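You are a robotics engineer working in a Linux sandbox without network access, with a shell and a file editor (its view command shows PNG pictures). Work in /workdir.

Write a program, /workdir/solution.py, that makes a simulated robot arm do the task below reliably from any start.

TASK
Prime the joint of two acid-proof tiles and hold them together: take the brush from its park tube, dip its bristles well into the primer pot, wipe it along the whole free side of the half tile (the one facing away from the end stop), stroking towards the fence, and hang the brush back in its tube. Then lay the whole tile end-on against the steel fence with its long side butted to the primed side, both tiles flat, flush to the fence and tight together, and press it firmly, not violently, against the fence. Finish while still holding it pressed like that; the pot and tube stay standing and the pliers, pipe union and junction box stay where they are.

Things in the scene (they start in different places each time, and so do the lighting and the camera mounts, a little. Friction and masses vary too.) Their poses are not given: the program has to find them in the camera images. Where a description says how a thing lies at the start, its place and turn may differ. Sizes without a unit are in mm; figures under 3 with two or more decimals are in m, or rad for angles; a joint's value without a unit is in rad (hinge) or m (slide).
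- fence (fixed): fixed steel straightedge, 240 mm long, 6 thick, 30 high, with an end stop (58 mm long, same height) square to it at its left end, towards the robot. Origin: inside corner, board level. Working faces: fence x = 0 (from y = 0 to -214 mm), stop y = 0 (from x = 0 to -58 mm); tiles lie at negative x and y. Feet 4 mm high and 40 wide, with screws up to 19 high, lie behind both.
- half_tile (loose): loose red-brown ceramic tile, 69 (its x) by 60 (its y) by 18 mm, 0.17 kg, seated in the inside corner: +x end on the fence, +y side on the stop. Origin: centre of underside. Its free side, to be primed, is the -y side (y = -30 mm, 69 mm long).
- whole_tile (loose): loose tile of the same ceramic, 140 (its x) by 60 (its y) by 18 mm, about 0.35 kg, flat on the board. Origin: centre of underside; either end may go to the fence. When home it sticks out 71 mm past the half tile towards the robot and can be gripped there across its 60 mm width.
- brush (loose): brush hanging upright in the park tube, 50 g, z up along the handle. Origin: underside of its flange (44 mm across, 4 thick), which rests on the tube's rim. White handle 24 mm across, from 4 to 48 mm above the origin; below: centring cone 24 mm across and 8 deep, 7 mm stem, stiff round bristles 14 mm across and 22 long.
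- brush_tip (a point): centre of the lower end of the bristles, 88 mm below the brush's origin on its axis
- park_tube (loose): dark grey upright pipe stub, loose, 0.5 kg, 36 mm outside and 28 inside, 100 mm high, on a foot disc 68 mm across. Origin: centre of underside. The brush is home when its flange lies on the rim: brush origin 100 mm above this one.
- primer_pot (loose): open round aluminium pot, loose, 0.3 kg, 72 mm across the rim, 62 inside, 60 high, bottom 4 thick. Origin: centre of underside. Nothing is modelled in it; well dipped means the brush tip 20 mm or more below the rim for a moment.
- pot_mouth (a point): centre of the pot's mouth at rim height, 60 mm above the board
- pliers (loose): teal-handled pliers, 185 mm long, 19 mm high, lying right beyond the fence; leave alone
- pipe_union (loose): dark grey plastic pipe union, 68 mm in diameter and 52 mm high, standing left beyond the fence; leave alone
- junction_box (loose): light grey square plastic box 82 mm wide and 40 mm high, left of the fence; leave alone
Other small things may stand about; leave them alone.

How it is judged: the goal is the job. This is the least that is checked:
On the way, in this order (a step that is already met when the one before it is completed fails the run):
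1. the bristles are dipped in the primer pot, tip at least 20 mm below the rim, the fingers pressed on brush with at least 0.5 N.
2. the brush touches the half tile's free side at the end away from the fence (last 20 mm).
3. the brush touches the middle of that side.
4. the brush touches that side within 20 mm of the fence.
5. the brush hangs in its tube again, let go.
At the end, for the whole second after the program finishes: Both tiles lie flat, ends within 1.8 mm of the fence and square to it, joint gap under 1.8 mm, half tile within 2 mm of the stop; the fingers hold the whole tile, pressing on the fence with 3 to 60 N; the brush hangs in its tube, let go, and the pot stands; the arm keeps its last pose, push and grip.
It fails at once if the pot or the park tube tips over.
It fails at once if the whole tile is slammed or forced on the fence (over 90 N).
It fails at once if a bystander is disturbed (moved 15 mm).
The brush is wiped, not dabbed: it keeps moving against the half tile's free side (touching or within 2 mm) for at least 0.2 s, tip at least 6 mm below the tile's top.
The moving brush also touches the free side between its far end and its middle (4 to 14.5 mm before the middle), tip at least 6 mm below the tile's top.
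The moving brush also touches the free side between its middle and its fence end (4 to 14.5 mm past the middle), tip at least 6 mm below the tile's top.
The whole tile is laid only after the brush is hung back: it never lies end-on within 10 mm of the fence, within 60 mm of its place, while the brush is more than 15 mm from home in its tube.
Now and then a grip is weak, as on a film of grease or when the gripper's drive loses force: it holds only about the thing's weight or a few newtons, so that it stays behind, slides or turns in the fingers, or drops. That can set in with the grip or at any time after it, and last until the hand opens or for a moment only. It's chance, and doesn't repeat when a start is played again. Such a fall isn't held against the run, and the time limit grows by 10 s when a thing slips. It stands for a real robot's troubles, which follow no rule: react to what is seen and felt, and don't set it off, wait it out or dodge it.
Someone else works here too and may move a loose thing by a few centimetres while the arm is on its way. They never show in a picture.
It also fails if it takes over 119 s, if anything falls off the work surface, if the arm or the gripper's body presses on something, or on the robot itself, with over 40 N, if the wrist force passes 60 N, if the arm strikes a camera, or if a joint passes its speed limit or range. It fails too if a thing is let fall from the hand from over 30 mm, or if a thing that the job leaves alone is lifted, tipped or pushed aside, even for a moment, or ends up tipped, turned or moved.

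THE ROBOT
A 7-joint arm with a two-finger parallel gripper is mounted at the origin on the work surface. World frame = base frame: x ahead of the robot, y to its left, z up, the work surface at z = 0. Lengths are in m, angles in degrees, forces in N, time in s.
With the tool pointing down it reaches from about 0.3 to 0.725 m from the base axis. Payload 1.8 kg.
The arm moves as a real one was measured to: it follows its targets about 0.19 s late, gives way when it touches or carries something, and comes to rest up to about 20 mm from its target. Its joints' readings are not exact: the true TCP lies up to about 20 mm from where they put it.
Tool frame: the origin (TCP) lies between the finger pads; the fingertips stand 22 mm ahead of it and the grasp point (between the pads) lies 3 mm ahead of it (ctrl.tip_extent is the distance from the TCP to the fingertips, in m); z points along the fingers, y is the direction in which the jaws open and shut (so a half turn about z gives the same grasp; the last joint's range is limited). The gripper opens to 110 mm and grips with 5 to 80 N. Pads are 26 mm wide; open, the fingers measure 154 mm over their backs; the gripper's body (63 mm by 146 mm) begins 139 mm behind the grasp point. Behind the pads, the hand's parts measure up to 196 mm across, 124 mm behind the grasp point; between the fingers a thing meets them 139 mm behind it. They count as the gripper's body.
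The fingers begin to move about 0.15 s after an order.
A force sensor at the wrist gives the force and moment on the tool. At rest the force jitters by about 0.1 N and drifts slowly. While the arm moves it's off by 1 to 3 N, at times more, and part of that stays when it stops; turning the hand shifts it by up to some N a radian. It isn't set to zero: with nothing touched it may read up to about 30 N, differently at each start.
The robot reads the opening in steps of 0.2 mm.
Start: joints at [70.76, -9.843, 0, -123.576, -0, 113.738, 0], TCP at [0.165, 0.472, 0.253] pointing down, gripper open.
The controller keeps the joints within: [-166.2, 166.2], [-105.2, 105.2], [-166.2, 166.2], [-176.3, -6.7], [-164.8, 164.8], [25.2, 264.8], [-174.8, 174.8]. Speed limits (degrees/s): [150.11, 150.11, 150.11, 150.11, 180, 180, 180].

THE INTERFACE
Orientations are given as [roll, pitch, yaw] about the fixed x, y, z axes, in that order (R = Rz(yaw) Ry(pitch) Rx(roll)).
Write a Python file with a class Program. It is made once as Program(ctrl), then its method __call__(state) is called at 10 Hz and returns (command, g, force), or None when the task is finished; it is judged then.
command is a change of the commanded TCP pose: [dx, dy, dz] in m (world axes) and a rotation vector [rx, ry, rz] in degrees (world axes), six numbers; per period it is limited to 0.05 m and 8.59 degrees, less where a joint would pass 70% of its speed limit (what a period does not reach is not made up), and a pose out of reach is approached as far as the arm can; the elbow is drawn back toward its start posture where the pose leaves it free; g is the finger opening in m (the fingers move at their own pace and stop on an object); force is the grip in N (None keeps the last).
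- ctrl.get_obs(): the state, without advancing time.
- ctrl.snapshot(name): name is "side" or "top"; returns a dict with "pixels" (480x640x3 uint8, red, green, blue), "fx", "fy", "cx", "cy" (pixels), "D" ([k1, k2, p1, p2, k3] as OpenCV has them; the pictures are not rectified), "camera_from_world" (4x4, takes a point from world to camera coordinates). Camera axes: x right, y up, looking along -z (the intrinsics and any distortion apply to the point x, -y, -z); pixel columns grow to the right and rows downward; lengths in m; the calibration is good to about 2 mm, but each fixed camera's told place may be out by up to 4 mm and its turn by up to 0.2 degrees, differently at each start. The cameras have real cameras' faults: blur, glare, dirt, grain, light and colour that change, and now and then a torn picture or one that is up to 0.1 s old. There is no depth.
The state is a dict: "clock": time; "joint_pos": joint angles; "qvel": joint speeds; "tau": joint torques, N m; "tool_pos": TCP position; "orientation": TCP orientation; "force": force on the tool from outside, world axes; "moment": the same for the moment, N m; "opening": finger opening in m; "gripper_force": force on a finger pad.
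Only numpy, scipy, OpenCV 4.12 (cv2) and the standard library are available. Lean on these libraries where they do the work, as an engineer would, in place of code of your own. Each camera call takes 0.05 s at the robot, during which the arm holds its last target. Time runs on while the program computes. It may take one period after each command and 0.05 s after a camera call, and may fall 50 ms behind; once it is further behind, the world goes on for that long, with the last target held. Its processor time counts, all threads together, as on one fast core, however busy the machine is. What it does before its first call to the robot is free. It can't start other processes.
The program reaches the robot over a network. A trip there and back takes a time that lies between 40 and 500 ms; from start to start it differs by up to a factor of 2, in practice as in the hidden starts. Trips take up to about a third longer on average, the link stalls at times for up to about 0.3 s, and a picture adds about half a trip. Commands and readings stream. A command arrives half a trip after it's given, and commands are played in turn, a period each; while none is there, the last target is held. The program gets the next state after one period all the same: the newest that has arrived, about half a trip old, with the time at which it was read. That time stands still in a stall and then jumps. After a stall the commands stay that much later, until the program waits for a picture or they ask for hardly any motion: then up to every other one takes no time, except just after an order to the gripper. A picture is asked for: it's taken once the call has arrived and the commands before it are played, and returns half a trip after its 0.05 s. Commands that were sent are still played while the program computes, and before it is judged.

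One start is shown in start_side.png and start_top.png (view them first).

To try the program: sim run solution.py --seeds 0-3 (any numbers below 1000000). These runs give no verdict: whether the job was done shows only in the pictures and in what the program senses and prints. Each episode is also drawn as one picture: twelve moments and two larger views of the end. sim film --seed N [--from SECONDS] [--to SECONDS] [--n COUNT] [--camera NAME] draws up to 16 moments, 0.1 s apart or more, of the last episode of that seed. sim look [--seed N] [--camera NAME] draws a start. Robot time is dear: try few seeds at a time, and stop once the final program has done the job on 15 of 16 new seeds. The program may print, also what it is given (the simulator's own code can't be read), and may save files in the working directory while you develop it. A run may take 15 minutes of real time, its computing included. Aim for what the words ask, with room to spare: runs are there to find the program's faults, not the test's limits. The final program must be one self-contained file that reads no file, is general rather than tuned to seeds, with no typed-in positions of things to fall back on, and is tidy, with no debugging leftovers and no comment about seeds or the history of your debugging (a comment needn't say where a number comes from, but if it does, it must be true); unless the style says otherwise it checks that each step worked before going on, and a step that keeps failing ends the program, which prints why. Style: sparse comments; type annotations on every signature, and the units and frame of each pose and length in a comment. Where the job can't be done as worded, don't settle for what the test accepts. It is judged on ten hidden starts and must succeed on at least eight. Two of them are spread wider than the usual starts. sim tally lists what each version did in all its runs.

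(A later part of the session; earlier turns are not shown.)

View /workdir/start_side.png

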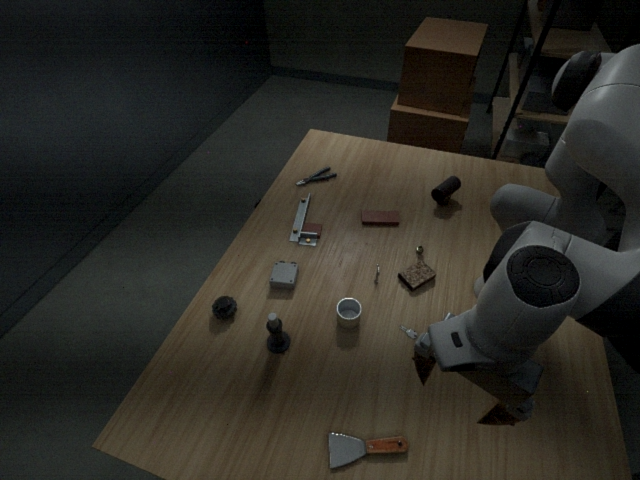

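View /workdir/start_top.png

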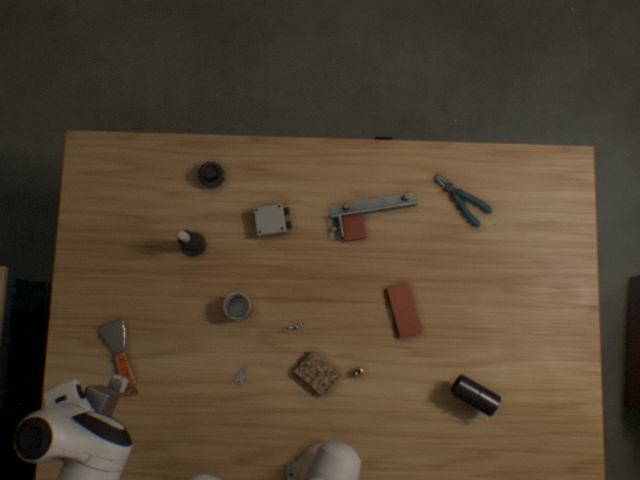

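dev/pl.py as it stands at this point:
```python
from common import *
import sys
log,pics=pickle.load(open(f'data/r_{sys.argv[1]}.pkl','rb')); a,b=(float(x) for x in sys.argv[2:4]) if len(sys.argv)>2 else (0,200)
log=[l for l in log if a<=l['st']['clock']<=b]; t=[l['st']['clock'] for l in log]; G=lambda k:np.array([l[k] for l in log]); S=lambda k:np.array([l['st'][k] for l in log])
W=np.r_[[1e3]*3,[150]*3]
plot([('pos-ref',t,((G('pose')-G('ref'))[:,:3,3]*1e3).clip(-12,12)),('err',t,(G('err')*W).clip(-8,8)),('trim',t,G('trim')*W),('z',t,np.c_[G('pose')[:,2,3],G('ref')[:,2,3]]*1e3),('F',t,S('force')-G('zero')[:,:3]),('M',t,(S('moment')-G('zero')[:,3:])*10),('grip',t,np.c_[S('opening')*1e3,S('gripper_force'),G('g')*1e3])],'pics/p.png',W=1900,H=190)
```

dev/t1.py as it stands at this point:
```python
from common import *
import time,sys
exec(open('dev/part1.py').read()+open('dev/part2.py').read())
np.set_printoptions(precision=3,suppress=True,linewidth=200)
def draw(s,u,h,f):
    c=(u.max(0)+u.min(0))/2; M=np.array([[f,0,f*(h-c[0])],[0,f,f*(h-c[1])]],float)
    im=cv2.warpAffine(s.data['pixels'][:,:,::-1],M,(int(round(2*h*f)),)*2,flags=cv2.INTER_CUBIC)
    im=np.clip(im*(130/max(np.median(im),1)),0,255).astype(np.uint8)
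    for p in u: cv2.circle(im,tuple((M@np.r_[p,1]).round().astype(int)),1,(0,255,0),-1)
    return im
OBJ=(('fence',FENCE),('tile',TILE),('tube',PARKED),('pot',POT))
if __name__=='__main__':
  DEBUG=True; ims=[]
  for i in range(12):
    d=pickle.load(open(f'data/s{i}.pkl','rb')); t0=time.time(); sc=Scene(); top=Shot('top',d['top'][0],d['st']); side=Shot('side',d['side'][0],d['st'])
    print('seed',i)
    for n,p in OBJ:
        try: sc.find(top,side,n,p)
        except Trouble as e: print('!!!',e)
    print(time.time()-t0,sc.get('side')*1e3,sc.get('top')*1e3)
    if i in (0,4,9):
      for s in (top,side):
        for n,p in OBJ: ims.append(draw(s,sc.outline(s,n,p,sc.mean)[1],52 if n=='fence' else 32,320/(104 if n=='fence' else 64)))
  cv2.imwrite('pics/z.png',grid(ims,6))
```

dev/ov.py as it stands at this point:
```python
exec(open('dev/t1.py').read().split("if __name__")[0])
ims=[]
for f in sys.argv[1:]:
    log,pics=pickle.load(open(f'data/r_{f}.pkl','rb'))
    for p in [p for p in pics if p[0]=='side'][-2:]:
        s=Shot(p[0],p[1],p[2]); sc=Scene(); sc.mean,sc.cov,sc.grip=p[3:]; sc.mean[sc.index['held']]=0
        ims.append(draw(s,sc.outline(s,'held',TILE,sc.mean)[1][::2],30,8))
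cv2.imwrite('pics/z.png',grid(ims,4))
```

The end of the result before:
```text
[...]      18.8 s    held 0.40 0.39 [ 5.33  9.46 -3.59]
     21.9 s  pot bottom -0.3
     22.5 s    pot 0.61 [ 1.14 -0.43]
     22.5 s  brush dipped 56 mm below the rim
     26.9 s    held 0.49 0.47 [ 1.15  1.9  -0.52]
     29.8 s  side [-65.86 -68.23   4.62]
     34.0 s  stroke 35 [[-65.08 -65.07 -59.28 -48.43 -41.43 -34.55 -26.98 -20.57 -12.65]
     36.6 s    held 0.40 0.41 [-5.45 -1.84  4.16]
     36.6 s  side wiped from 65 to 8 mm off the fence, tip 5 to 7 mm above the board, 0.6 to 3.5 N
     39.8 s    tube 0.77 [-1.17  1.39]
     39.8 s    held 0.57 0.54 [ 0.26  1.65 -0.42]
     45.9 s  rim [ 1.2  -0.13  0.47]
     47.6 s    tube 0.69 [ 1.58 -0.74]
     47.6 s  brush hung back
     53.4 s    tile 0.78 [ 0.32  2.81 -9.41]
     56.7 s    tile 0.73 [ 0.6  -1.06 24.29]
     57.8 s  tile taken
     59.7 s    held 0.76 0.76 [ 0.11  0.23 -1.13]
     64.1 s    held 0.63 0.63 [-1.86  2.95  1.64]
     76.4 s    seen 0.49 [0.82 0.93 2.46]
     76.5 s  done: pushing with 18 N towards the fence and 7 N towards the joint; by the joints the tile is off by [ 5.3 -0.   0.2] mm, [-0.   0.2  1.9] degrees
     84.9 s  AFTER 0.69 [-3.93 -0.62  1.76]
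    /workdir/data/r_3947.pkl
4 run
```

```bash
cd /workdir; awk '/^seed 11: ran/,0' out2.txt | grep -E "s    \[|^seed" ; python3 - <<'E'
import sys; sys.path.insert(0,'dev')
exec(open('dev/t1.py').read().split("if __name__")[0])
ims=[]
for f,ts in (('3949',(57,69,69.3,72.4)),('3947',(56.6,59.6,64,76.3))):
    log,pics=pickle.load(open(f'data/r_{f}.pkl','rb'))
    for t in ts:
        k=int(np.argmin([abs(p[2]['clock']-t) for p in pics])); p=pics[k]
        s=Shot(p[0],p[1],p[2]); sc=Scene(); sc.mean,sc.cov,sc.grip=p[3:]
        ims.append(draw(s,sc.outline(s,'held' if p[2]['opening']<.07 else 'tile',TILE,sc.mean)[1][::2],34,7))
for f in ('3945','3947'): ims.append(cv2.resize(cv2.imread(f'pics/end_{f}.png'),(476,476)))
cv2.imwrite('pics/z.png',grid(ims,4))
E
python3 dev/pl.py 3947 52 86
```

View /workdir/pics/z.png

View /workdir/pics/p.png

```text
seed 11: ran (96.83 s, 2.23 s of it while the program computed)
     59.1 s    [-8.38 -6.66  2.49  0.   -0.29 -0.02] [ 0.05 -0.07 -3.55] [ 0.04  0.07 -0.01]
     59.5 s    [-10.18  -6.66  -0.37  -0.02   0.03  -0.17] [-0.13 -0.26 -0.71] [ 0.02 -0.14 -0.03]
     60.5 s    [-10.31  -6.63  -0.58  -0.12   0.    -0.12] [1.91 0.81 9.83] [-0.62  0.39 -0.1 ]
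     61.0 s    [-10.55  -5.76  -0.53  -0.13  -0.01  -0.08] [-0.19  2.86  6.01] [-1.01 -0.42 -0.07]
     61.5 s    [-12.15  -0.1   -0.44  -0.01   0.02   0.33] [-0.61  3.34  3.14] [-1.59 -0.33 -0.25]
     62.0 s    [-12.17   0.24  -0.43  -0.1    0.01   0.19] [-0.28  5.89  2.71] [-2.3  -0.05 -0.37]
     62.5 s    [-12.12   0.48  -0.41  -0.13   0.01   0.05] [1.87 7.63 5.16] [-2.61  0.74 -0.4 ]
     63.0 s    [-11.79   0.55  -0.54  -0.2    0.5   -0.1 ] [4.51 7.46 4.59] [-2.4   1.44 -0.26]
     63.5 s    [-7.79  0.59 -0.42 -0.1   0.32 -0.03] [4.06 6.42 1.52] [-2.28  1.15 -0.4 ]
     64.0 s    [-2.74  0.69 -0.24 -0.03 -0.06 -0.07] [4.82 7.33 3.45] [-2.74  1.65 -0.34]
     64.5 s    [ 1.    0.79 -0.13 -0.01 -0.17 -0.15] [7.41 8.34 6.86] [-2.99  2.62 -0.34]
     65.0 s    [ 1.05  0.72 -0.4  -0.13  0.56 -0.05] [9.83 7.56 4.89] [-2.4   3.1  -0.37]
     65.5 s    [ 1.18  0.73 -0.44 -0.07  0.78 -0.04] [12.3   7.11  3.91] [-2.34  3.78 -0.4 ]
     65.9 s    [ 1.41  0.73 -0.37 -0.13  0.72 -0.  ] [15.5   6.7   5.91] [-2.08  5.11 -0.53]
seed 12: ran (86.43 s, 1.18 s of it while the program computed)
     66.0 s    [-9.47 -7.26  3.57  0.11 -0.26 -0.05] [-0.05  0.37 -2.84] [0.05 0.1  0.15]
     66.5 s    [-11.07  -6.41  -0.25   0.08   0.19  -0.  ] [ 0.56  0.54 -0.63] [-0.24  0.05  0.11]
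     67.0 s    [-11.08  -6.46  -0.44  -0.07   0.14  -0.01] [2.61 0.56 5.44] [-0.31  0.96  0.12]
     67.5 s    [-11.17  -6.49  -0.53  -0.09   0.12  -0.01] [ 4.32  1.19 13.65] [-0.46  1.28  0.13]
     68.0 s    [-11.14  -6.35  -0.44  -0.07   0.11  -0.  ] [2.31 4.04 9.  ] [-1.62  0.52  0.12]
     68.5 s    [-12.74  -0.38  -0.36  -0.07   0.1    0.38] [-0.04  3.58  2.73] [-1.58  0.28 -0.02]
     69.4 s    [-12.68  -0.21  -0.3   -0.04   0.1    0.33] [0.61 7.77 2.43] [-2.6   0.16 -0.02]
     69.9 s    [-12.4   -0.12  -0.25  -0.03   0.09   0.31] [4.59 8.56 5.82] [-2.99  1.77 -0.11]
     70.4 s    [-12.1   -0.12  -0.22  -0.04   0.15   0.36] [8.33 8.04 8.57] [-2.79  2.7  -0.19]
     70.9 s    [ 2.07 -0.14  0.84  0.13 -0.26  0.97] [ 4.47  7.54 -0.2 ] [-2.36  1.08 -0.01]
     71.4 s    [ 4.38 -0.11  0.89  0.12 -0.19  1.4 ] [ 6.    7.03 -2.38] [-2.32  2.34 -0.01]
     71.8 s    [ 4.53 -0.1   0.1   0.05  0.06  1.63] [8.79 7.59 1.09] [-2.54  2.94 -0.01]
     72.4 s    [ 4.73 -0.09 -0.04 -0.03  0.26  1.75] [12.96  7.85  5.13] [-2.62  4.45 -0.13]
     72.9 s    [ 4.97 -0.07 -0.05 -0.03  0.29  1.82] [17.8   7.71 10.8 ] [-2.58  6.14 -0.29]
seed 8 drawn, picture: /workdir/pics/film_36_8.png
seed 10 drawn, picture: /workdir/pics/film_36_10.png
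seed 11 drawn, picture: /workdir/pics/film_36_11.png
seed 12 drawn, picture: /workdir/pics/film_36_12.png
```

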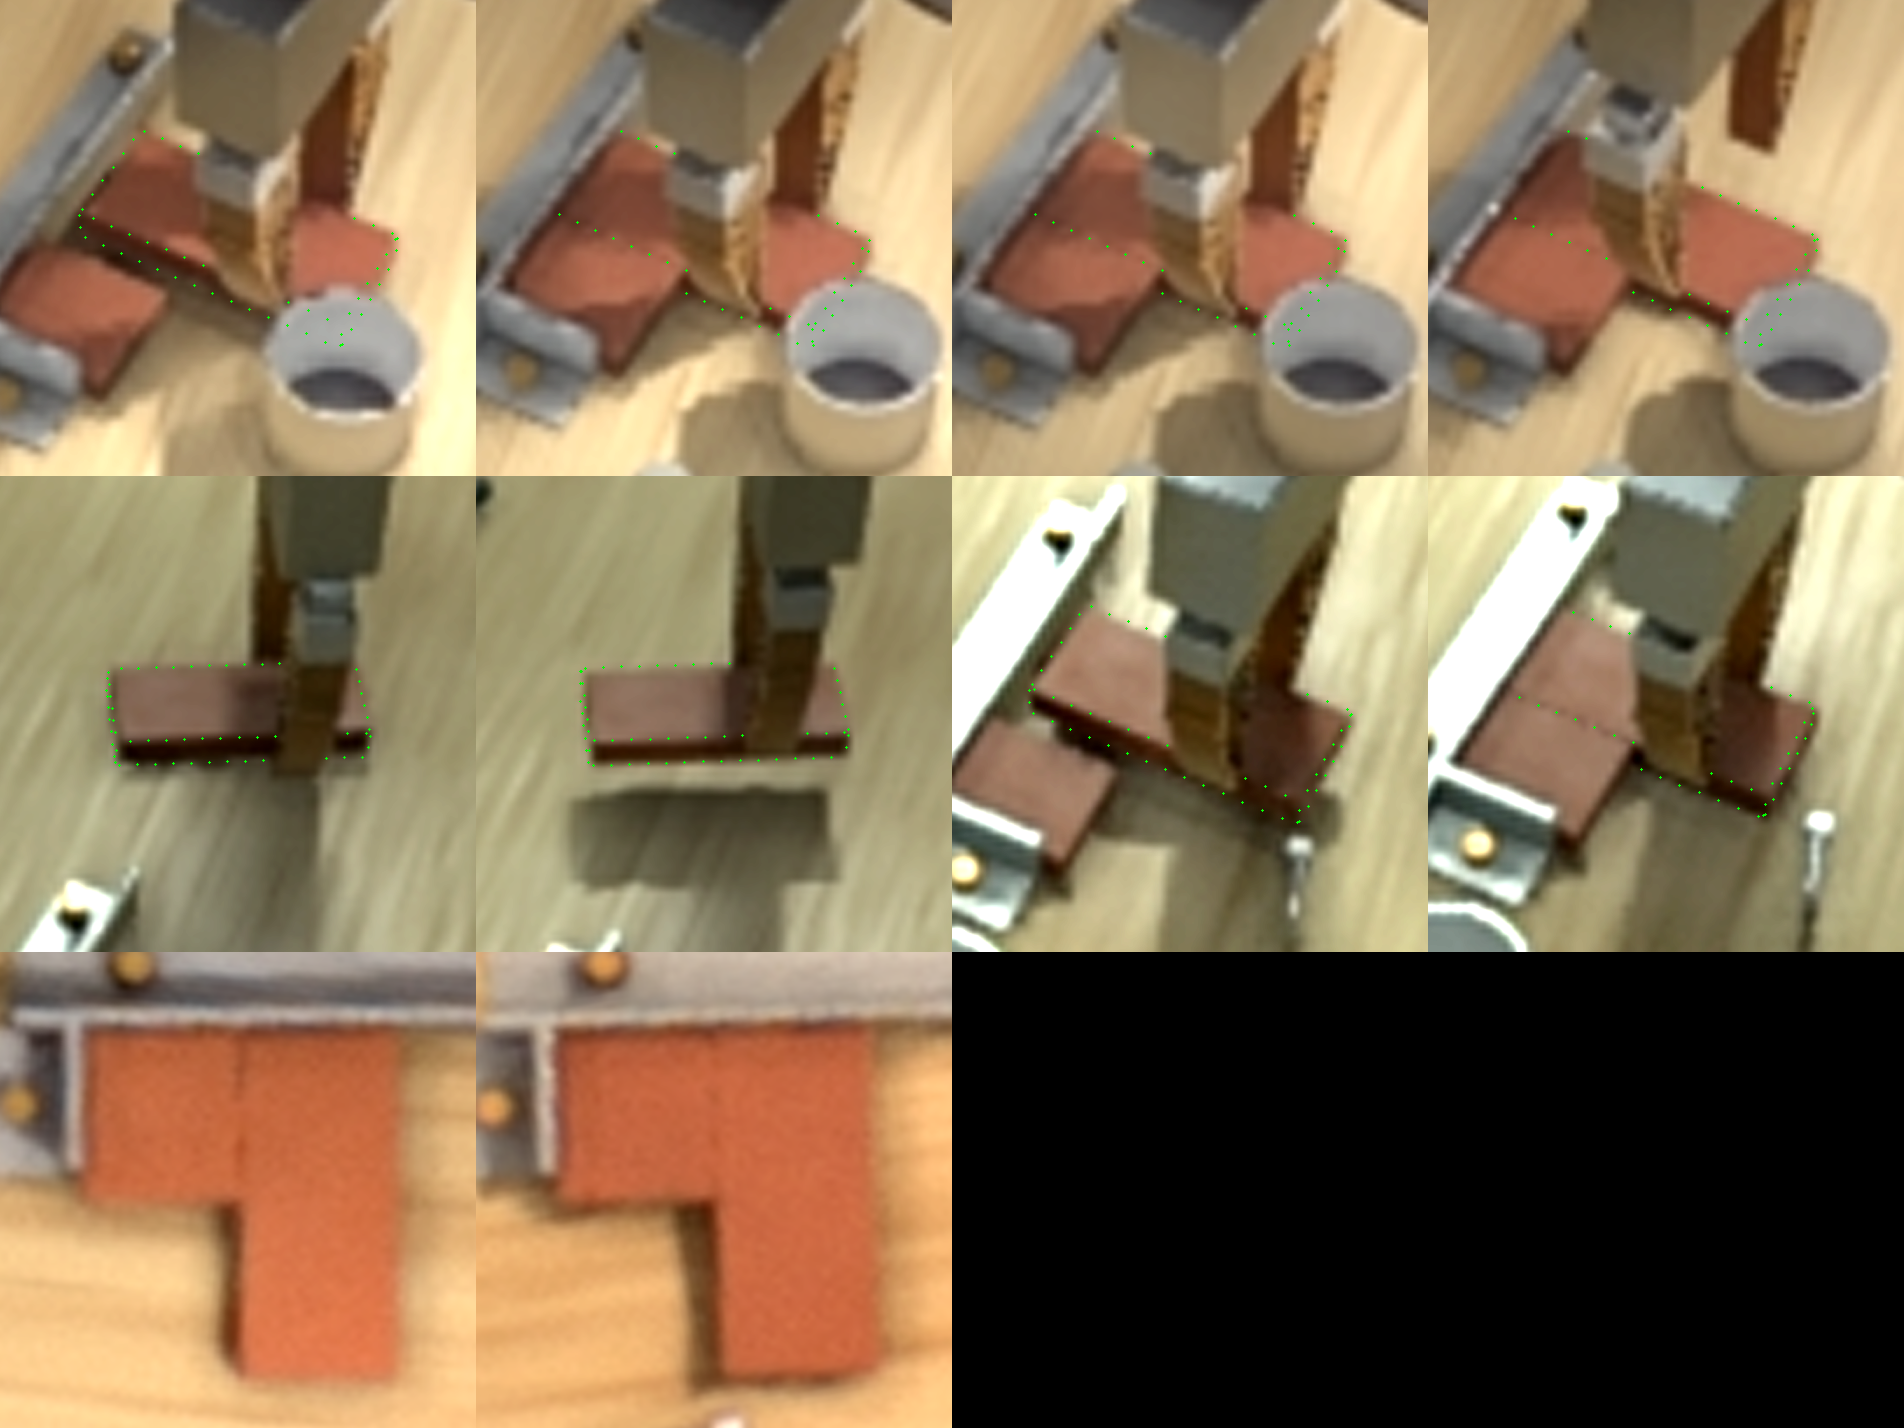

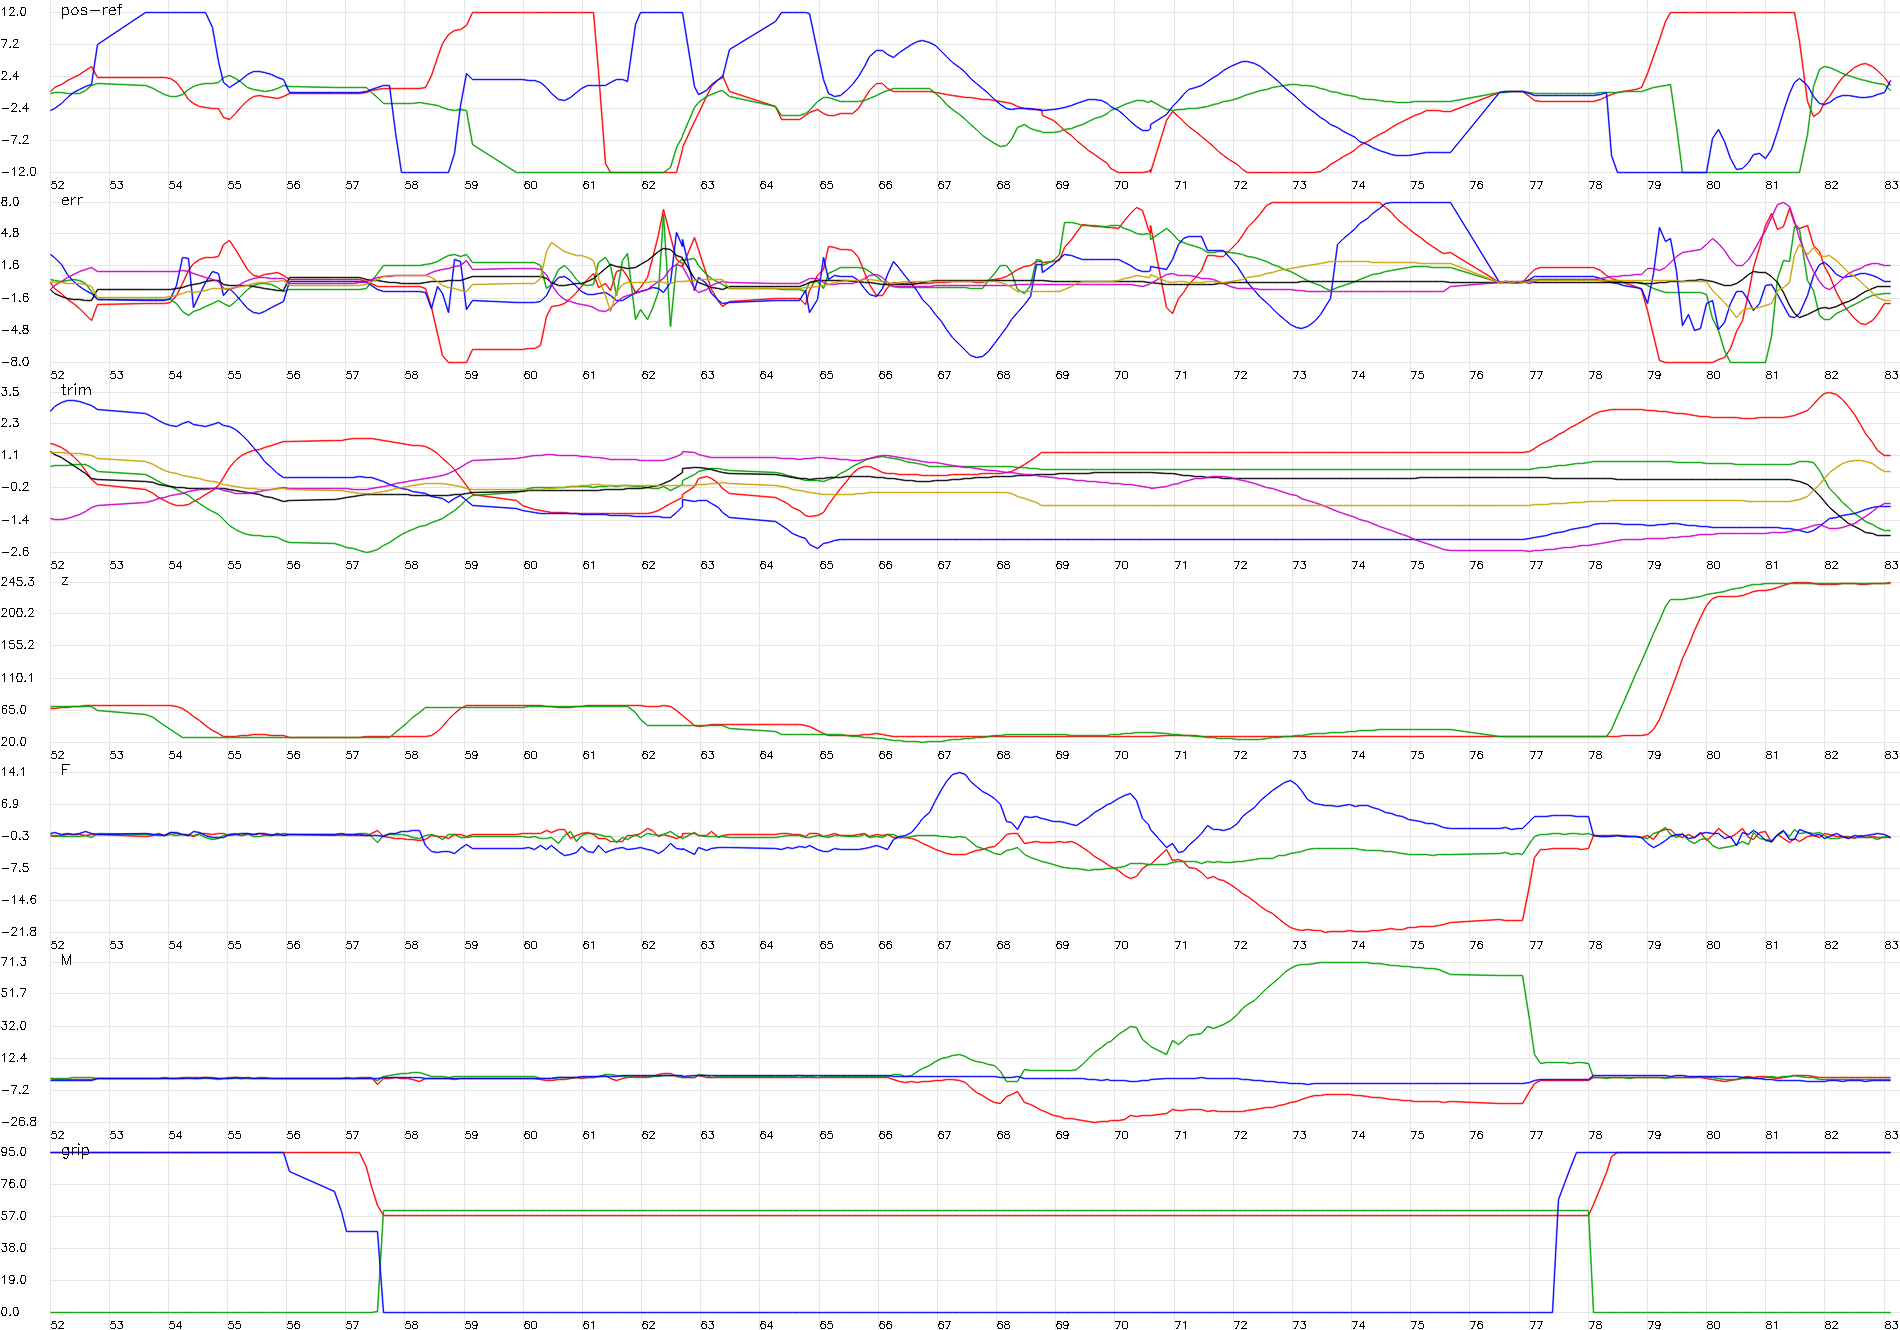

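```bash
cd /workdir; cat > dev/t4.py <<'E'
exec(open('dev/t1.py').read().split("if __name__")[0])
import glob
ims=[]
for f in sorted(glob.glob('data/r_*.pkl')):
    log,pics=pickle.load(open(f,'rb')); sc=Scene(); S=[Shot(*p[:3]) for p in pics[:2]]
    m=log[-1]['mean']; ix=sc.index['fence']; o=[]
    for s in S:
        sc=Scene(); sc.mean[:19]=m[:19]; sc.cov[:19,:19]*=1e-4; sc.mean[ix]=m[ix]; r=sc.observe(s,'fence',FENCE,3,[(0,0,t*DEG) for t in (-2,0,2)]); o.append((r,*((sc.get('fence')-m[ix])*(1e3,1e3,57.3))))
        if '3947' in f: ims.append(draw(s,sc.outline(s,'fence',FENCE,m)[1][::2],52,7))
    print(f,np.round(o,2).ravel(),'first',((log[1]['mean']-m)[ix]*(1e3,1e3,57.3)).round(2),np.degrees(m[:7]).round(1))
cv2.imwrite('pics/z.png',grid(ims,2))
E
python3 dev/t4.py
```

View /workdir/pics/z.png

```text
data/r_15319.pkl [ 0.71  0.04 -0.58 -0.05  0.61 -0.25  0.88  0.19] first [0.91 1.28 0.02] [-0.4  0.3  0.5 -0.4  0.7 -1.5  0.7]
data/r_15321.pkl [ 0.73 -0.02 -0.27 -0.01  0.66 -0.09  0.49 -0.01] first [-0.85  2.37 -0.03] [-0.1  0.4  0.4 -0.5  0.8 -1.4  0.7]
data/r_18148.pkl [ 0.74  0.01 -0.22  0.08  0.59 -0.36  0.42  0.04] first [-0.09  0.44  0.04] [-0.3  0.   0.5 -0.7  0.9 -1.4  0.7]
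data/r_18149.pkl [ 0.7   0.26 -0.55 -0.08  0.61 -0.47  0.81  0.16] first [ 5.79  0.26 -0.  ] [-0.2  0.5  0.5 -0.1  0.4 -1.6  0.9]
data/r_18150.pkl [ 0.65  0.28  0.34  0.36  0.57 -0.3  -0.06  0.05] first [-0.67 -0.7  -0.01] [ 0.1  0.6  0.2 -0.   0.3 -1.6  1.1]
data/r_18151.pkl [ 0.71 -0.   -0.14 -0.06  0.64 -0.09  0.29  0.18] first [ 0.35  0.39 -0.01] [-0.2  0.3  0.5 -0.5  0.5 -1.5  0.9]
data/r_20812.pkl [ 0.74  0.39  0.06  0.09  0.62 -0.27  0.   -0.23] first [-0.03  0.69 -0.  ] [-0.2  0.1  0.4 -0.3  0.8 -1.7  0.7]
data/r_20816.pkl [ 0.73  0.35  0.14 -0.04  0.55 -0.41  0.04 -0.01] first [ 0.35 -0.71  0.02] [-0.4  0.4  0.8 -0.2  0.4 -1.5  1.2]
data/r_21126.pkl [ 0.76  0.37 -0.27  0.07  0.61 -0.39  0.32  0.05] first [-0.29 -1.38 -0.02] [-0.5  0.2  0.6 -0.3  0.7 -1.7  0.8]
data/r_21382.pkl [ 0.67  0.15  0.11  0.03  0.67 -0.17 -0.1   0.02] first [1.93 2.2  0.03] [-0.1  0.3  0.4 -0.3  0.4 -1.5  0.9]
data/r_29017.pkl [ 0.74  0.47 -0.16  0.07  0.62 -0.41  0.3  -0.24] first [ 1.09 -0.95 -0.02] [-0.4  0.3  0.6 -0.4  0.9 -1.6  0.6]
data/r_29019.pkl [ 0.67  0.11  0.08  0.04  0.67 -0.17 -0.07  0.03] first [2.95 0.8  0.05] [ 0.1  0.3  0.4 -0.3  0.4 -1.5  1. ]
data/r_29022.pkl [ 0.65  0.22  0.38  0.38  0.57 -0.34 -0.07  0.06] first [-0.03  0.32  0.02] [ 0.7  0.4 -0.6 -0.3  0.9 -1.5  1. ]
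data/r_3945.pkl [ 0.76  0.19 -0.3   0.1   0.61 -0.48  0.38  0.05] first [-0.28 -2.38  0.  ] [-0.3  0.3  0.5 -0.3  0.7 -1.5  0.9]
data/r_3947.pkl [ 0.68  0.11  0.42  0.5   0.64 -0.52  0.71  1.11] first [ 1.13  0.07 -0.15] [ 0.2  0.3  0.2 -0.3  0.9 -1.5  0.7]
data/r_3949.pkl [ 0.74  0.03 -0.37  0.15  0.59  0.12 -0.14 -0.3 ] first [ 0.89 -1.96  0.06] [-0.3  0.2  0.7 -0.3  0.7 -1.6  1. ]
```

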